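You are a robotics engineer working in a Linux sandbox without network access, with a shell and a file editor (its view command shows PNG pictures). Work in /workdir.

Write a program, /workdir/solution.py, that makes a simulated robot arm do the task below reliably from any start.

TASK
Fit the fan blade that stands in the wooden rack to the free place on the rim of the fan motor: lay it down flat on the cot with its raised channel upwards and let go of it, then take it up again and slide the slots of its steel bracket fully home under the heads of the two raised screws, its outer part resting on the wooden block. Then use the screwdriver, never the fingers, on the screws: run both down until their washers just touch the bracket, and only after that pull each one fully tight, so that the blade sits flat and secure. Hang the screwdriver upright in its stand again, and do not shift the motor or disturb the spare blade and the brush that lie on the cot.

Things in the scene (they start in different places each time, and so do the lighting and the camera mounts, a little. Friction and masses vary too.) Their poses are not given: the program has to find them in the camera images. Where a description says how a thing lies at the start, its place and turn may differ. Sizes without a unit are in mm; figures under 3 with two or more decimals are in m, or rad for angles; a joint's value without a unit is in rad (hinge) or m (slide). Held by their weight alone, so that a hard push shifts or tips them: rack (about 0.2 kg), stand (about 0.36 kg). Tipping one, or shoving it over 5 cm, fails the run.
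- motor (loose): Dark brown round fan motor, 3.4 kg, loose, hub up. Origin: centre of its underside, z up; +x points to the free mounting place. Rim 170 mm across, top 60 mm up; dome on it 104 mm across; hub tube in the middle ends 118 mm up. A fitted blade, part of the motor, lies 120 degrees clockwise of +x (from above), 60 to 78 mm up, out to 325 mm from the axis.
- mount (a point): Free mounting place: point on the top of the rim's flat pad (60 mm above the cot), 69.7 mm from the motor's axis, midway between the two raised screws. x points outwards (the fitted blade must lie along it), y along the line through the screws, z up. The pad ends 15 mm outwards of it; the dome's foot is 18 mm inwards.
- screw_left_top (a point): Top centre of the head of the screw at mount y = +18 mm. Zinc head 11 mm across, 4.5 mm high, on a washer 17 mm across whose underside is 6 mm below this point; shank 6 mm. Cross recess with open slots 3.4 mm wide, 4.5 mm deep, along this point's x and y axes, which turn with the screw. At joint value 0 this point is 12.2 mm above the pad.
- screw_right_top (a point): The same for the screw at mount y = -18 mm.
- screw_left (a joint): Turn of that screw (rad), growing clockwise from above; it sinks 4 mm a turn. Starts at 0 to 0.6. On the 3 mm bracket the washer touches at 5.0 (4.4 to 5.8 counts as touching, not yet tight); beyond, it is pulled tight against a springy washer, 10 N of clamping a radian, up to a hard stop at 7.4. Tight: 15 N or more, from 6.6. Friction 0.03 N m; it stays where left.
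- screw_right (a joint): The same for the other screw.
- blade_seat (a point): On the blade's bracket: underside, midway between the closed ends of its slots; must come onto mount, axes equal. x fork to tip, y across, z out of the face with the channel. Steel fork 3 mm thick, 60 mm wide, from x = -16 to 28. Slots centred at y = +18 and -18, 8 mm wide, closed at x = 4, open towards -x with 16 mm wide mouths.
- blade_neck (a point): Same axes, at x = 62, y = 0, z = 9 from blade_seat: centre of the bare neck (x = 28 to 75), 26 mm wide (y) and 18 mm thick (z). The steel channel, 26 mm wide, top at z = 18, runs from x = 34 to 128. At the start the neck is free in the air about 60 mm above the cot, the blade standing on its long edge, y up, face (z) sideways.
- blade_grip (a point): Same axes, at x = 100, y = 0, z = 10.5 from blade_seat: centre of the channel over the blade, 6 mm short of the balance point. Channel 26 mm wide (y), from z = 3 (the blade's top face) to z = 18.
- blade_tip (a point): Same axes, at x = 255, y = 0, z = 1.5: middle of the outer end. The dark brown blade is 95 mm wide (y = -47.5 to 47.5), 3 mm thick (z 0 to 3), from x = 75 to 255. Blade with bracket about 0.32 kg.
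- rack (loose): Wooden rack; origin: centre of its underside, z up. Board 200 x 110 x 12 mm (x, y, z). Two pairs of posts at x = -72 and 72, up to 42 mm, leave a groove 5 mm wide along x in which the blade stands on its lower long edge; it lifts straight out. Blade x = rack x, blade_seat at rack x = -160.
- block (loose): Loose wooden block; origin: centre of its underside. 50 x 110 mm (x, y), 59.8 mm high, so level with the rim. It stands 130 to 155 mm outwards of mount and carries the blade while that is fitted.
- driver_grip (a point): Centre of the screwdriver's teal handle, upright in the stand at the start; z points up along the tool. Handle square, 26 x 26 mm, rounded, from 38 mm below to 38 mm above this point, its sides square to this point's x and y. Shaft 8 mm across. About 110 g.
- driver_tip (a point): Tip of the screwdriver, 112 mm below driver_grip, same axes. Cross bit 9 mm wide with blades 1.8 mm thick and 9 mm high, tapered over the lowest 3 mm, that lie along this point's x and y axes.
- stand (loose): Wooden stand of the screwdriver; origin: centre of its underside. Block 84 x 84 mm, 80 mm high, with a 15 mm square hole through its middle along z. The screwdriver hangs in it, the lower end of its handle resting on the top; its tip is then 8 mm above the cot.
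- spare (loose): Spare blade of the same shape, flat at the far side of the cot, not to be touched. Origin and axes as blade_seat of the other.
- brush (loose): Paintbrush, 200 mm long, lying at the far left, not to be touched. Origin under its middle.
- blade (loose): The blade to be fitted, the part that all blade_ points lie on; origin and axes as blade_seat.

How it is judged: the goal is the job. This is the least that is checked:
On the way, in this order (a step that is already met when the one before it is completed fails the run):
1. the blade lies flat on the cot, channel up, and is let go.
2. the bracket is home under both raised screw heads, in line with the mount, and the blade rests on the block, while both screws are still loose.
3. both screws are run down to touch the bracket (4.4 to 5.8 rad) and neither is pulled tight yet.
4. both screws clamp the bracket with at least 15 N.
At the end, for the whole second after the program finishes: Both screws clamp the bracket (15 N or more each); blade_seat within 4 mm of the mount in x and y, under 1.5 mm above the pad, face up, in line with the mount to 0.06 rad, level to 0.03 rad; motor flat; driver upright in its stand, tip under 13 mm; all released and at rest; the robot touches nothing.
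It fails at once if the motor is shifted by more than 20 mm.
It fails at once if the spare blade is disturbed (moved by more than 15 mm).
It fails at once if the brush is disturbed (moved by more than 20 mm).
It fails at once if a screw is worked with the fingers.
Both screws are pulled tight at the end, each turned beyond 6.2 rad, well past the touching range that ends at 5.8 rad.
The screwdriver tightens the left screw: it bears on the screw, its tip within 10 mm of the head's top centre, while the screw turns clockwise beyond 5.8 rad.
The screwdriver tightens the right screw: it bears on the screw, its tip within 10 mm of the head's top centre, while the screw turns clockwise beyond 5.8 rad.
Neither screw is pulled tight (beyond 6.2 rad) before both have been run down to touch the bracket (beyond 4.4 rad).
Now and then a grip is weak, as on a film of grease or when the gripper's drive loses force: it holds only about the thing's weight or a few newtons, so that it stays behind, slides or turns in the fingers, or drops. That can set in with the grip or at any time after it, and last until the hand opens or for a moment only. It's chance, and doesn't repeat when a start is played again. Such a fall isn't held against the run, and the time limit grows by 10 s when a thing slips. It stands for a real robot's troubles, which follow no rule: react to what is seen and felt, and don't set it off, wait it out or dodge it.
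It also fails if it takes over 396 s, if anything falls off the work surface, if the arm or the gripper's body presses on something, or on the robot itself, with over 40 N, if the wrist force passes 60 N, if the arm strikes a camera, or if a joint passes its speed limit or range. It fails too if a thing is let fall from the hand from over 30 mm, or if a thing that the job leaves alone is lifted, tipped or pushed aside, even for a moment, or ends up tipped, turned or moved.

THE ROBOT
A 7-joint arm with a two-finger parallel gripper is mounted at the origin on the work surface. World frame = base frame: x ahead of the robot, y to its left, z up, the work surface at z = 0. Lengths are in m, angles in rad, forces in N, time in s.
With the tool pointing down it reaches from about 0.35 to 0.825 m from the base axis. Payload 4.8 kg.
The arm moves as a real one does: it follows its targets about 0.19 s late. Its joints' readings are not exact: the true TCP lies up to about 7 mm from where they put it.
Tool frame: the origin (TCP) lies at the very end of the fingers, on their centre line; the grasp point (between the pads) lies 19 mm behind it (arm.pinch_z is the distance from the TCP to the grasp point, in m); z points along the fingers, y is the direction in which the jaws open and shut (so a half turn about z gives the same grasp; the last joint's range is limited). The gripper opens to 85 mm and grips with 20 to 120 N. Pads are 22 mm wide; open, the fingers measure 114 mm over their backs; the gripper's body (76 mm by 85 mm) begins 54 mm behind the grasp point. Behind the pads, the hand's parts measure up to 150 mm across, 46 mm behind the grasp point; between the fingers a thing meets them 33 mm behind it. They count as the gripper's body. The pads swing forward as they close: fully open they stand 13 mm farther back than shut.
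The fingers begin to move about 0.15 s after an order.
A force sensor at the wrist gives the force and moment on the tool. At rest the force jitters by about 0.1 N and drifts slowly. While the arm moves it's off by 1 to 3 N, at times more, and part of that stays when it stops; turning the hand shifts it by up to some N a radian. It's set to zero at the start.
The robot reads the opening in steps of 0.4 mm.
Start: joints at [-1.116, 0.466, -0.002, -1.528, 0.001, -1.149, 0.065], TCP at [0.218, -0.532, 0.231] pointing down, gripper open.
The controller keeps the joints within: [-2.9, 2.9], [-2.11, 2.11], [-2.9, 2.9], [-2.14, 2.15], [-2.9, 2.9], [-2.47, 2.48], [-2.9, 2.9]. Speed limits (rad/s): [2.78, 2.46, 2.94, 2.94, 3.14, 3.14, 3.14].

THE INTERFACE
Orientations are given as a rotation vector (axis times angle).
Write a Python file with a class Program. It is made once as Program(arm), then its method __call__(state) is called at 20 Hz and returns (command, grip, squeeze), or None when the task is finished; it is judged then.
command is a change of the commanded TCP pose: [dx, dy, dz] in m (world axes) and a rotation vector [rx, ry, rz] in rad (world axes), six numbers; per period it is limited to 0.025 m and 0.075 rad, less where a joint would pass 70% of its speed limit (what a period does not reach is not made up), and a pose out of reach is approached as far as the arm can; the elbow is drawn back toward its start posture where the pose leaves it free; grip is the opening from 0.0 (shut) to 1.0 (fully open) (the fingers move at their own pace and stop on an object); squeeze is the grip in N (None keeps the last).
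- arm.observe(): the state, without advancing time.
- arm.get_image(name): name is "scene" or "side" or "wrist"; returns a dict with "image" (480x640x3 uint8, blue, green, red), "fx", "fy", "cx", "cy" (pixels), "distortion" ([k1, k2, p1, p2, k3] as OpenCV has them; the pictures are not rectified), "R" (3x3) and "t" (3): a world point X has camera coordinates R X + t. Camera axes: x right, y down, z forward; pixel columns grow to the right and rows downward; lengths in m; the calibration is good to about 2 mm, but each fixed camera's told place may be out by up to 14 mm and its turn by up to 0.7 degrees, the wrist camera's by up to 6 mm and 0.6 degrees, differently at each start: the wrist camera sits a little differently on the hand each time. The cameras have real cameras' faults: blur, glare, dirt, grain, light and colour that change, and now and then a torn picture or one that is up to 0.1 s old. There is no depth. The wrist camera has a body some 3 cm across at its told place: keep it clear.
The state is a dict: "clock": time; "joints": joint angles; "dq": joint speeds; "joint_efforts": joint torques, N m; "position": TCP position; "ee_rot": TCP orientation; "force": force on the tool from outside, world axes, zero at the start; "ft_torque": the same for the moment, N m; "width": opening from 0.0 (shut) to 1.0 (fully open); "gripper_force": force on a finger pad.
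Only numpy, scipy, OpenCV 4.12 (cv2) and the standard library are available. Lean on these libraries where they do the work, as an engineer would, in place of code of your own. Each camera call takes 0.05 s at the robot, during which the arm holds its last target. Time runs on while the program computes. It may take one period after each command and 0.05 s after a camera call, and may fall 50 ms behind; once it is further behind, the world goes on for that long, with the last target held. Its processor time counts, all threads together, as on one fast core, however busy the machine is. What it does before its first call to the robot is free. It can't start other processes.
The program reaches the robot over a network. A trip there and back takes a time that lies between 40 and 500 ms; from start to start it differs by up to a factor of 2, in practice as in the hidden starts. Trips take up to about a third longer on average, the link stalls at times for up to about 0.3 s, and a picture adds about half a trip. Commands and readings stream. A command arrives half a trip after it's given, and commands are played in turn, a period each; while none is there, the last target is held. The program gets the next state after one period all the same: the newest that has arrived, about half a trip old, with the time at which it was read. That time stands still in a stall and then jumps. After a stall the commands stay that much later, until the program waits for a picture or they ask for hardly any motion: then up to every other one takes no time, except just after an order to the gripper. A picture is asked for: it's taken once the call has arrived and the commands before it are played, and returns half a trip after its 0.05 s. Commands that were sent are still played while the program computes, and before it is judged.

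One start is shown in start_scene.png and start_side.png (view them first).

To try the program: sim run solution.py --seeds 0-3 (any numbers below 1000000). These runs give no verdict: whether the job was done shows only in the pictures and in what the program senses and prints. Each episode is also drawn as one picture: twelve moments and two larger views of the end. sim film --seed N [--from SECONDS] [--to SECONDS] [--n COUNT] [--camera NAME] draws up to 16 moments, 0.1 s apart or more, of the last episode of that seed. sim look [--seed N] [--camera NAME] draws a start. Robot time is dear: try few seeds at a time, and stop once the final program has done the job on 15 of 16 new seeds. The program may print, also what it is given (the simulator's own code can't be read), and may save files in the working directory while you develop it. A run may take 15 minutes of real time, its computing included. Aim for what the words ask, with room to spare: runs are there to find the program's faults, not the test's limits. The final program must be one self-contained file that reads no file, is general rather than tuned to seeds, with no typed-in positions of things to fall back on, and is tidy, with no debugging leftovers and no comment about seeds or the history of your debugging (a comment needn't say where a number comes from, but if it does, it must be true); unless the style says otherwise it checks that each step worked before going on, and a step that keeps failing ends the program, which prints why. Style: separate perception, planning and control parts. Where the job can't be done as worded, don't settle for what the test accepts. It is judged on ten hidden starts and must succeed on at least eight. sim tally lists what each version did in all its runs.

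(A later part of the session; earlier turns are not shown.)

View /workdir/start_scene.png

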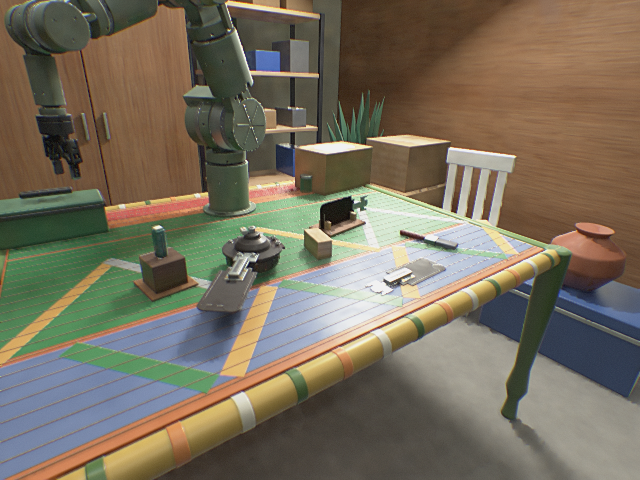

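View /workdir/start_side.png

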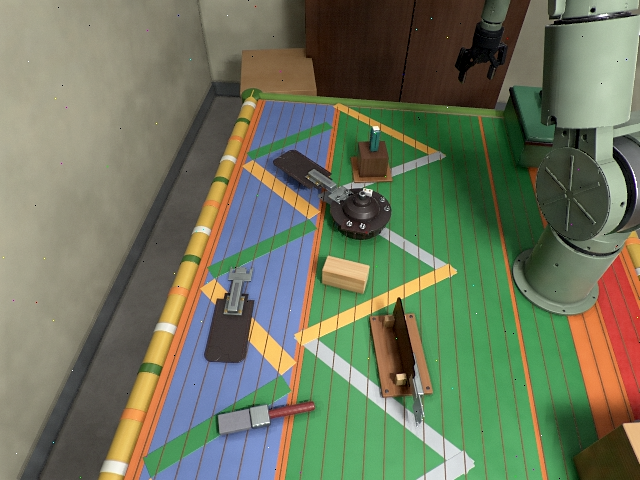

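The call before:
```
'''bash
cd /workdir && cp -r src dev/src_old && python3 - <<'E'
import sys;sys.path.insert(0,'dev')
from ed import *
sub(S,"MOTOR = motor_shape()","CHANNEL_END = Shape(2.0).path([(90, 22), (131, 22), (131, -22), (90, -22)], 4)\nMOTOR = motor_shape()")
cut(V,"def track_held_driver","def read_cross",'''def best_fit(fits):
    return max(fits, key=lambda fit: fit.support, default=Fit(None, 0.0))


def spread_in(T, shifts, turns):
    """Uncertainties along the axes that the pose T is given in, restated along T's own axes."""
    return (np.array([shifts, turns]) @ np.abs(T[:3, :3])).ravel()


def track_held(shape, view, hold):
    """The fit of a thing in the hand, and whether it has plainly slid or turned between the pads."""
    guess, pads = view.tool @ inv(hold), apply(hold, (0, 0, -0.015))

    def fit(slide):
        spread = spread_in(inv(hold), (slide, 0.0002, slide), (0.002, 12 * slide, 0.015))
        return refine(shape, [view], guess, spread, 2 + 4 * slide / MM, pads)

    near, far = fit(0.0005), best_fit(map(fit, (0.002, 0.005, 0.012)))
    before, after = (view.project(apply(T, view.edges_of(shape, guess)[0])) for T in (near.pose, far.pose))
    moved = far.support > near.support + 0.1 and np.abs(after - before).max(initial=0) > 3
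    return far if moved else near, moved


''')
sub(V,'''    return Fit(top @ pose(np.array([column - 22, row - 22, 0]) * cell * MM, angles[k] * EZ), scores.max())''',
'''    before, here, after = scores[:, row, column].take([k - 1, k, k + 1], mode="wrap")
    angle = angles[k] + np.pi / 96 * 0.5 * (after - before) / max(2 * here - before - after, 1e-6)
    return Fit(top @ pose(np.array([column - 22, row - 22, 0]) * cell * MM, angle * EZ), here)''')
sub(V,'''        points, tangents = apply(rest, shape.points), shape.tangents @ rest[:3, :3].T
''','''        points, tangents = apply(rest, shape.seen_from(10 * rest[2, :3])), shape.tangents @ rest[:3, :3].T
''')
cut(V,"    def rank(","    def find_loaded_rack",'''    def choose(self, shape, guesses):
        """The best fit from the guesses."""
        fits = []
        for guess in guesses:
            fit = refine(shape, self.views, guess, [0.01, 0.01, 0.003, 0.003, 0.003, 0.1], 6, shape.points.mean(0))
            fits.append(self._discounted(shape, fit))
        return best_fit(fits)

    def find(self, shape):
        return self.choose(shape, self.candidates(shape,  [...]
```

```text
seed 4: ran (369.9 s, 8.86 s of it while the program computed)
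  peaks : {'wrist_N': 31.41, 'joint_speed': 0.46}
    /workdir/data/tmp_721029559091.pkl
    30 s, fitting the blade: it slipped out of the fingers
    Done at 367 s: left screw at 6.84 rad, right screw at 6.64 rad
    lag 0.78
seed 5: ran (353.47 s, 5.78 s of it while the program computed)
  peaks : {'wrist_N': 37.4, 'joint_speed': 0.46}
    /workdir/data/tmp_721024581901.pkl
    Done at 351 s: left screw at 6.70 rad, right screw at 6.73 rad
    lag 0.66
seed 4 drawn, picture: /workdir/pics/film_44_4.png
seed 5 drawn, picture: /workdir/pics/film_44_5.png
2 run
13.3 choose MOTOR 0.68 [ 546.56 -144.36   -1.66] yaw 1.261 tilt 0.00
13.3 choose BLOCK 0.58 [614.17  61.08  -0.45] yaw -1.916 tilt 0.00
13.3 choose STAND 0.72 [ 524.73 -375.16   -1.38] yaw -3.049 tilt 0.00
13.3 choose LOADED_RACK 0.65 [447.87 236.76  -0.56] yaw -1.589 tilt 0.00
22.6 unrack_blade fit LOADED_RACK v[3, 4] sup 0.51 d [ 0.88 -0.84 -1.38] [ 6.77 -0.87 -2.33] at [447.02 235.89  -1.95]
22.6 see_racked_blade fit BLADE v[3, 4] sup 0.66 d [ 0.61  0.16 -0.15] [33.13 -3.05 -0.38] at [451.32 395.33  57.46]
38.0 choose RACK 0.84 [447.53 236.2   -3.39] yaw -1.590 tilt 0.01
38.0 choose STAND 0.32 [ 522.86 -372.39   -1.45] yaw -3.046 tilt 0.00
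38.0 find_fallen BLADE 0.44 [428.65 272.96  58.93] yaw -1.582 tilt 0.17
38.0 see_racked_blade fit BLADE v[5, 6] sup 0.75 d [ 1.18 -0.08  1.11] [29.19 -1.75  0.15] at [450.31 395.08  55.81]
46.7 unrack_blade fit LOADED_RACK v[7, 8] sup 0.53 d [ 2.23 -0.47 -0.62] [ 9.17 -0.08  0.16] at [447.02 233.98  -4.01]
46.7 see_racked_blade fit BLADE v[7, 8] sup 0.63 d [-0.34  0.69 -0.34] [29.37 -1.36 -0.97] at [450.69 394.37  55.97]
57.7 held BLADE v9 sup 0.70  [ 0.16 -0.05  0.07] [0.11 0.94 0.48] tip [105.94 113.43  27.53]
64.9 touch (array([320.43, 392.61,  34.08]), np.float64(8.3))
73.5 take_blade fit BLADE v[10] sup 0.74 d [-1.51  5.68  0.69] [0.1  0.16 5.96] at [303.47 498.82  -0.62]
76.2 take_blade fit BLADE v[11] sup 0.66 d [ 0.24 -0.14 -0.19] [ 0.38 -0.36 -0.94] at [303.36 498.56  -0.81]
88.1 see_mount fit MOTOR v[12] sup 0.72 d [-2.15  1.55 -1.36] [-0.01  0.   -0.21] at [ 544.42 -145.94   -3.02]
88.1 held BLADE v12 sup 0.72  [-1.04 -0.34 -0.04] [-0.    1.9   2.84] tip [105.25  -0.34 119.04]
88.1 slide_blade_home fit BLADE v[12] sup 0.78 d [-1.39 -0.33  0.02] [ 0.05 10.65  2.67] at [578.63 -46.55 119.43]
90.7 see_mount fit MOTOR v[13] sup 0.69 d [-0.11 -0.01  0.54] [ 0.01 -0.01  1.01] at [ 544.4  -146.05   -2.48]
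90.7 held BLADE v13 sup 0.75  [-0.08  0.02  0.53] [ 0.02  4.49 -0.31] tip [105.89  -0.31 119.57]
90.7 slide_blade_home fit BLADE v[13] sup 0.77 d [-0.08 -0.01  1.26] [ 0.02 14.87  0.  ] at [573.87 -55.4   67.45]
96.8 touch (array([605.5 ,  45.3 ,  66.74]), np.float64(2.3))
102.3 touch None
105.7 touch (array([597.41,  19.96,  67.24]), np.float64(5.6))
109.1 see_mount fit MOTOR v[14] sup 0.60 d [ 0.24 -0.5  -0.72] [-0.1   0.01 -2.32] at [ 544.95 -145.97   -3.2 ]
109.1 inspect_bracket fit BLADE v[14] sup 0.67 d [ 0.69 -0.28 -0.01] [ 0.38  0.03 -0.66] at [566.38 -79.98  59.54]
109.1 cross v14 sup 0.96 [-0.37  0.26] dturn -0.09
109.1    SCREW left 0.21
109.1 cross v14 sup 0.97 [0.42 0.07] dturn -0.16
109.1    SCREW right 0.14
117.3 inspect_stand fit STAND v[15, 16] sup 0.80 d [ 0.76 -0.76  0.69] [ 0.84 -0.35 -4.18] at [ 525.55 -375.85   -0.7 ]
117.3 see_hung_driver fit HUNG_DRIVER v[15, 16] sup 0.72 d [0.03 0.02 0.27] [ 0.38 -0.06  2.38] at [ 525.26 -375.95  118.35]
130.9 held DRIVER v17 sup 0.74  [ 0.05  0.06 -0.09] [-0.68  0.21 -0.9 ] tip [ -0.18   0.01 107.15]
136.1 touch (array([571.4 , -64.3 , 168.31]), np.float64(3.8))
140.8 held DRIVER v18 sup 0.80  [ 0.11  0.05 -0.07] [-0.1   0.7   0.88] tip [ -0.15  -0.02 107.21]
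140.8 cross v18 sup 0.89 [0.23 0.39] dturn -0.01
140.8    SCREW left 0.21
147.8 SEATED [-0.05  0.16 -0.05]
158.8 END swept 4.67 turned 4.05 depth 4.97 Fz 1 peak 0.047 lat 6.9
164.7 held DRIVER v19 sup 0.87  [ 0.2   0.09 -0.19] [-0.51  0.21 -1.26] tip [ -0.01  -0.02 107.34]
164.7 cross v19 sup 0.93 [0.31 0.7 ] dturn 0.05
164.7    SCREW left 4.67
171.7 SEATED [0.23 0.14 0.22]
174.3 END swept 0.67 turned 4.87 depth 4.81 Fz 4 peak 0.032 lat 1.1
178.9 held DRIVER v20 sup 0.83  [ 0.2   0.04 -0.11] [-0.08  1.18  2.28] tip [ -0.12  -0.01 107.25]
178.9 cross v20 sup 0.89 [-0.59 -0.49] dturn -0.06
178.9    SCREW left 5.02
182.4 held DRIVER v21 sup 0.87  [ 0.25  0.14 -0.23] [-0.14  1.38 -1.58] tip [ -0.08  -0.11 107.38]
182.4 cross v21 sup 0.92 [0.4  0.47] dturn -0.00
182.4    SCREW right 0.14
189.2 SEATED [ 0.19  0.29 -0.08]
198.0 END swept 3.27 turned 2.75 depth 5.06 Fz 3 peak 0.041 lat 8.1
203.7 held DRIVER v22 sup 0.89  [ 0.23  0.13 -0.22] [-0.21  1.43 -1.75] tip [ -0.11  -0.09 107.37]
203.7 cross v22 sup 0.93 [ 0.28 -0.09] dturn -0.01
203.7    SCREW right 3.14
210.5 SEATED [-0.36  0.46  0.53]
217.1 END swept 2.18 turned 4.75 depth 4.96 Fz 3 peak 0.033 lat 2.0
222.8 held DRIVER v23 sup 0.78  [ 0.22 -0.01 -0.11] [-0.51  0.6   3.27] tip [ -0.03   0.08 107.26]
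222.8 cross v23 sup 0.89 [-0.25 -0.56] dturn -0.02
222.8    SCREW right 5.05
227.2 inspect_alignment fit MOTOR v[24] sup 0.60 d [-0.06 -0.68 -0.62] [-0.02 -0.16 -2.4 ] at [ 546.01 -145.49   -2.3 ]
227.2 inspect_alignment fit BLADE v[24] sup 0.70 d [-0.03  1.06 -0.11] [-0.65 -0.02 -4.  ] at [565.71 -78.7   58.36]
231.3 held DRIVER v25 sup 0.83  [ 0.15  0.03 -0.09] [-0.06  1.51  2.39] tip [ -0.21  -0.01 107.24]
231.3 cross v25 sup 0.90 [-0.33  0.05] dturn 0.00
231.3    SCREW left 5.02
238.1 SEATED [ 0.24 -0.23  0.27]
245.5 END swept 4.52 turned 6.48 depth 6.07 Fz 26 peak 0.241 lat 8.0
251.8 held DRIVER v26 sup 0.80  [ 0.09  0.05 -0.07] [-0.28  0.89  1.52] tip [ -0.19  -0.   107.22]
251.8 cross v26 sup 0.91 [ 0.13 -0.07] dturn 0.24
251.8    SCREW left 6.72
259.1 SEATED [ 0.25 -0.11  0.29]
266.6 END swept 4.45 turned 6.72 depth 5.79 Fz 22 peak 0.273 lat 8.2
273.0 held DRIVER v27 sup 0.81  [ 0.25  0.02 -0.13] [0.04 1.02 2.66] tip [ -0.05  -0.01 107.28]
273.0 cross v27 sup 0.90 [-0.11  0.1 ] dturn 0.01
273.0    SCREW left 6.72
279.9 SEATED [-0.09  0.2   0.49]
287.5 END swept 4.45 turned 6.72 depth 6.02 Fz 28 peak 0.296 lat 8.7
293.8 held DRIVER v28 sup 0.82  [ 0.24  0.01 -0.13] [-0.05  0.91  2.7 ] tip [ -0.05   0.01 107.28]
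293.8 cross v28 sup 0.90 [0.21 0.01] dturn 0.12
293.8    SCREW left 6.84
296.4 held DRIVER v29 sup 0.77  [ 0.23 -0.   -0.11] [-0.49  0.81  2.86] tip [ -0.05   0.07 107.26]
296.4 cross v29 sup 0.89 [-0.09 -0.12] dturn -0.00
296.4    SCREW right 5.04
303.2 SEATED [0.04 0.29 0.04]
310.4 END swept 4.52 turned 6.48 depth 6.12 Fz 27 peak 0.241 lat 8.6
315.9 held DRIVER v30 sup 0.84  [ 0.25  0.13 -0.23] [-0.21  1.35 -2.14] tip [ -0.08  -0.09 107.38]
315.9 cross v30 sup 0.93 [0.5  0.58] dturn 0.19
315.9    SCREW right 6.67
323.6 SEATED [-0.57  0.76 -0.  ]
331.3 END swept 4.52 turned 6.67 depth 5.64 Fz 13 peak 0.276 lat 8.2
337.7 held DRIVER v31 sup 0.79  [ 0.25 -0.   -0.13] [-0.38  0.83  3.06] tip [ -0.03   0.06 107.27]
337.7 cross v31 sup 0.88 [-0.4  -0.25] dturn -0.03
337.7    SCREW right 6.64
344.2 held DRIVER v32 sup 0.75  [-0.06  0.03 -0.02] [-0.31  0.12 -3.47] tip [ -0.26   0.02 107.17]
346.8 held DRIVER v33 sup 0.75  [ 0.    0.04 -0.05] [-0.11 -0.21 -1.87] tip [ -0.23  -0.   107.22]
346.8 hang_driver fit STAND v[33] sup 0.81 d [-0.11 -0.39  0.11] [ 0.43  0.11 -0.55] at [ 525.48 -376.24   -0.59]
351.9 touch None
359.6 touch (array([ 525.53, -376.77,  113.56]), np.float64(3.1))
367.4 inspect_stand fit STAND v[34, 35] sup 0.82 d [ 0.1   0.42 -0.15] [ 0.47 -0.13  0.96] at [ 525.54 -375.82   -0.74]
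367.4 see_hung_driver fit HUNG_DRIVER v[34, 35] sup 0.75 d [0.05 0.02 0.49] [-0.37 -0.27 -2.23] at [ 525.95 -376.61  118.69]
12.5 choose MOTOR 0.68 [ 511.46 -122.36   -1.73] yaw 1.390 tilt 0.00
12.5 choose BLOCK 0.56 [550.12  75.85   0.41] yaw -1.820 tilt 0.00
12.5 choose STAND 0.66 [ 481.57 -366.86   -1.01] yaw -1.924 tilt 0.00
12.5 choose LOADED_RACK 0.65 [388.42 233.76  -1.2 ] yaw -1.828 tilt 0.00
20.8 unrack_blade fit LOADED_RACK v[3, 4] sup 0.56 d [ 0.62 -1.02 -0.76] [ 2.3  -0.6   6.94] at [387.27 233.42  -1.95]
20.8 see_racked_blade fit BLADE v[3, 4] sup 0.64 d [0.5  0.44 0.33] [46.02 -7.55 -0.63] at [427.72 387.77  57.85]
31.4 held BLADE v5 sup 0.58  [-0.14  0.08 -0.27] [ 0.35 -1.76 -0.99] tip [105.95 113.77  27.38]
37.9 touch (array([300.38, 416.85,  35.27]), np.float64(7.1))
46.5 take_blade fit BLADE v[6] sup 0.71 d [-1.12  2.6  -0.48] [0.1  1.08 5.73] at [305.1  524.04  -0.59]
49.1 take_blade fit BLADE v[7] sup 0.67 d [ 0.37 -0.36  0.44] [ 0.39  0.05 -0.38] at [304.7  523.71  -0.15]
60.0 see_mount fit MOTOR v[8] sup 0.69 d [-2.11  3.79 -1.07] [0.   0.   0.73] at [ 507.35 -123.76   -2.81]
60.0 held BLADE v8 sup 0.73  [-0.81 -0.16 -0.19] [-0.04  1.63  0.25] tip [104.99  -0.17 119.19]
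60.0 slide_blade_home fit BLADE v[8] sup 0.76 d [-0.92 -0.12 -0.4 ] [ 0.26  5.37 -1.64] at [530.45 -20.72 118.95]
62.3 see_mount fit MOTOR v[9] sup 0.68 d [-0.09 -0.08  0.15] [ 0.01 -0.01  0.13] at [ 507.41 -123.86   -2.66]
62.3 held BLADE v9 sup 0.76  [-0.12  0.02  0.23] [ 0.18  2.5  -0.19] tip [105.28  -0.08 119.73]
62.3 slide_blade_home fit BLADE v[9] sup 0.81 d [-0.13  0.01  0.48] [ 0.33 15.75  0.33] at [524.66 -30.22  66.87]
68.2 touch (array([542.94,  73.43,  67.31]), np.float64(2.3))
73.4 touch None
76.7 touch (array([538.2 ,  47.31,  67.81]), np.float64(5.5))
79.9 see_mount fit MOTOR v[10] sup 0.65 d [ 0.53 -0.77 -0.33] [-0.05  0.02 -3.48] at [ 508.26 -123.48   -2.98]
79.9 inspect_bracket fit BLADE v[10] sup 0.64 d [ 0.58 -0.39 -0.08] [ 0.09 -0.28  0.11] at [520.58 -55.56  59.51]
79.9 cross v10 sup 0.97 [-0.2   0.27] dturn 0.22
79.9    SCREW left 0.52
79.9 cross v10 sup 0.98 [ 0.34 -0.01] dturn -0.29
79.9    SCREW right 0.01
87.6 inspect_stand fit STAND v[11, 12] sup 0.82 d [ 1.5  -0.7   0.24] [ 0.95 -0.54 -6.28] at [ 482.74 -368.04   -0.77]
87.6 see_hung_driver fit HUNG_DRIVER v[11, 12] sup 0.78 d [0.02 0.02 0.14] [ 0.78 -0.15  1.29] at [ 482.74 -367.97  117.73]
101.8 held DRIVER v13 sup 0.70  [ 0.79  0.15 -0.44] [ 0.48 -0.09 -2.09] tip [  0.25  -0.2  108.39]
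105.7 touch (array([523.64, -39.08, 171.83]), np.float64(1.7))
110.3 held DRIVER v14 sup 0.74  [ 0.01  0.06 -0.1 ] [-0.25 -0.88  4.69] tip [  0.36  -0.24 108.49]
110.3 cross v14 sup 0.94 [-0.35  1.67] dturn -0.00
110.3    SCREW left 0.52
116.9 SEATED [-0.23 -0.09  0.01]
127.5 END swept 4.45 turned 4.32 depth 4.77 Fz 0 peak 0.060 lat 6.1
133.4 held DRIVER v15 sup 0.74  [ 0.16 -0.03 -0.13] [-0.21 -1.25  6.85] tip [  0.54  -0.15 108.52]
133.4 cross v15 sup 0.96 [1.69 0.91] dturn 0.03
133.4    SCREW left 4.74
140.1 SEATED [-0.02 -0.24  0.07]
142.5 END swept 0.59 turned 4.91 depth 4.59 Fz 3 peak 0.030 lat 3.7
147.0 held DRIVER v16 sup 0.77  [ 0.03  0.06 -0.08] [-0.44 -2.05  3.62] tip [  0.51  -0.21 108.47]
147.0 cross v16 sup 0.92 [-1.75 -0.86] dturn -0.07
147.0    SCREW left 5.00
150.3 held DRIVER v17 sup 0.80  [ 0.16  0.02 -0.16] [ 0.1  -0.73  5.66] tip [  0.49  -0.23 108.55]
150.3 cross v17 sup 0.96 [1.61 1.22] dturn 0.00
150.3    SCREW right 0.01
156.8 SEATED [ 0.14 -0.43  0.01]
165.9 END swept 3.47 turned 2.85 depth 4.92 Fz 4 peak 0.052 lat 5.3
171.7 held DRIVER v18 sup 0.75  [ 0.16  0.03 -0.16] [ 0.18 -0.55  5.43] tip [  0.47  -0.26 108.55]
171.7 cross v18 sup 0.96 [ 0.29 -0.08] dturn -0.00
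171.7    SCREW right 3.21
178.2 SEATED [-0.08 -0.01 -0.1 ]
184.7 END swept 2.12 turned 4.76 depth 4.85 Fz 2 peak 0.037 lat 3.9
190.4 held DRIVER v19 sup 0.73  [ 0.02  0.05 -0.06] [-0.75 -2.48  5.67] tip [  0.54  -0.17 108.45]
190.4 cross v19 sup 0.95 [-1.82 -1.01] dturn -0.02
190.4    SCREW right 5.04
194.7 inspect_alignment fit MOTOR v[20] sup 0.63 d [-0.17 -2.7  -0.83] [-0.09 -0.21 -1.3 ] at [ 510.7  -122.02   -0.23]
194.7 inspect_alignment fit BLADE v[20] sup 0.71 d [-1.71 -1.01 -1.37] [-0.94  1.78  0.21] at [521.4  -54.81  59.37]
198.9 held DRIVER v21 sup 0.78  [ 0.01  0.11 -0.14] [-0.26 -1.19  2.63] tip [  0.39  -0.28 108.53]
198.9 cross v21 sup 0.94 [-0.07 -0.47] dturn -0.00
198.9    SCREW left 5.00
205.6 SEATED [ 0.21  0.16 -0.18]
213.1 END swept 4.67 turned 6.60 depth 5.80 Fz 23 peak 0.283 lat 10.0
219.5 held DRIVER v22 sup 0.81  [-0.01  0.09 -0.1 ] [-0.45 -1.01  3.65] tip [  0.35  -0.24 108.49]
219.5 cross v22 sup 0.95 [-0.13  0.07] dturn 0.08
219.5    SCREW left 6.68
226.4 SEATED [-0.33 -0.05  0.2 ]
234.1 END swept 4.60 turned 6.68 depth 5.63 Fz 21 peak 0.283 lat 10.7
240.5 held DRIVER v23 sup 0.79  [ 0.    0.07 -0.08] [-0.26 -0.94  3.92] tip [  0.36  -0.24 108.48]
240.5 cross v23 sup 0.95 [0.21 0.04] dturn 0.01
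240.5    SCREW left 6.70
247.2 SEATED [ 0.05 -0.14 -0.22]
254.8 END swept 4.52 turned 6.70 depth 5.91 Fz 29 peak 0.285 lat 10.9
261.1 held DRIVER v24 sup 0.78  [ 0.    0.07 -0.05] [-0.23 -1.37  4.2 ] tip [  0.4   -0.25 108.45]
261.1 cross v24 sup 0.95 [0. 0.] dturn -0.00
261.1    SCREW left 6.70
263.6 held DRIVER v25 sup 0.76  [ 0.02  0.06 -0.1 ] [-0.94 -1.84  5.45] tip [  0.47  -0.16 108.49]
263.6 cross v25 sup 0.96 [-0.06  0.2 ] dturn -0.00
263.6    SCREW right 5.04
270.1 SEATED [-0.02  0.08  0.13]
277.5 END swept 4.67 turned 6.60 depth 5.86 Fz 23 peak 0.315 lat 10.7
284.0 held DRIVER v26 sup 0.74  [ 0.02  0.07 -0.09] [-0.83 -2.03  6.82] tip [  0.5   -0.18 108.48]
284.0 cross v26 sup 0.95 [-0.06  0.2 ] dturn 0.12
284.0    SCREW right 6.72
290.9 SEATED [-0.1   0.27 -0.41]
298.5 END swept 4.52 turned 6.72 depth 5.48 Fz 14 peak 0.303 lat 10.1
304.9 held DRIVER v27 sup 0.77  [ 0.03  0.07 -0.1 ] [-0.71 -1.58  4.8 ] tip [  0.46  -0.2  108.49]
304.9 cross v27 sup 0.94 [-0.03  0.21] dturn 0.01
304.9    SCREW right 6.74
311.6 SEATED [-0.36  0.29  0.17]
319.1 END swept 4.52 turned 6.74 depth 5.13 Fz 8 peak 0.272 lat 9.5
325.6 held DRIVER v28 sup 0.76  [ 0.03  0.06 -0.1 ] [-0.8  -1.39  4.52] tip [  0.43  -0.17 108.49]
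325.6 cross v28 sup 0.95 [-0.27  0.39] dturn -0.01
325.6    SCREW right 6.73
331.9 held DRIVER v29 sup 0.75  [ 0.03  0.08 -0.  ] [-0.04 -1.96 -0.21] tip [  0.5   -0.28 108.4 ]
334.4 held DRIVER v30 sup 0.78  [-0.03  0.06 -0.04] [-0.08  0.16 -1.15] tip [  0.44  -0.33 108.44]
334.4 hang_driver fit STAND v[30] sup 0.80 d [-0.18 -0.22 -0.25] [ 0.14 -0.37  0.08] at [ 482.5  -368.18   -1.02]
339.2 touch None
343.9 touch (array([ 481.84, -368.47,  117.2 ]), np.float64(0.2))
351.2 inspect_stand fit STAND v[31, 32] sup 0.82 d [0.21 0.28 0.08] [ 0.6  -0.16 -0.16] at [ 482.79 -367.99   -0.94]
351.2 see_hung_driver fit HUNG_DRIVER v[31, 32] sup 0.77 d [0.03 0.01 0.13] [ 0.87 -0.63  2.41] at [ 482.52 -368.55  117.57]
4 [(80.2, 17, 'fit_blade/take_blade/grasp'), (122.9, 21, 'drive_screws/take_driver/lift'), (244.6, 28, 'drive_screws/work/tighten'), (264.3, 24, 'drive_screws/work/tighten'), (285.1, 32, 'drive_screws/work/tighten'), (306.0, 16, 'drive_screws/work/tighten'), (311.0, 31, 'drive_screws/work/move'), (328.7, 17, 'drive_screws/work/tighten'), (359.7, 12, 'put_driver_away/hang_driver/open')]
5 [(52.9, 14, 'fit_blade/take_blade/lift'), (106.1, 16, 'drive_screws/gauge_height/move'), (207.7, 13, 'drive_screws/work/tighten'), (213.5, 30, 'drive_screws/work/tighten'), (229.3, 23, 'drive_screws/work/tighten'), (234.5, 28, 'drive_screws/work/tighten'), (248.9, 13, 'drive_screws/work/tighten'), (255.2, 38, 'drive_screws/work/tighten'), (276.6, 37, 'drive_screws/work/tighten'), (294.0, 16, 'drive_screws/work/tighten'), (299.1, 20, 'drive_screws/work/move'), (319.5, 14, 'drive_screws/work/tighten'), (344.4, 13, 'put_driver_away/hang_driver/open')]
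```

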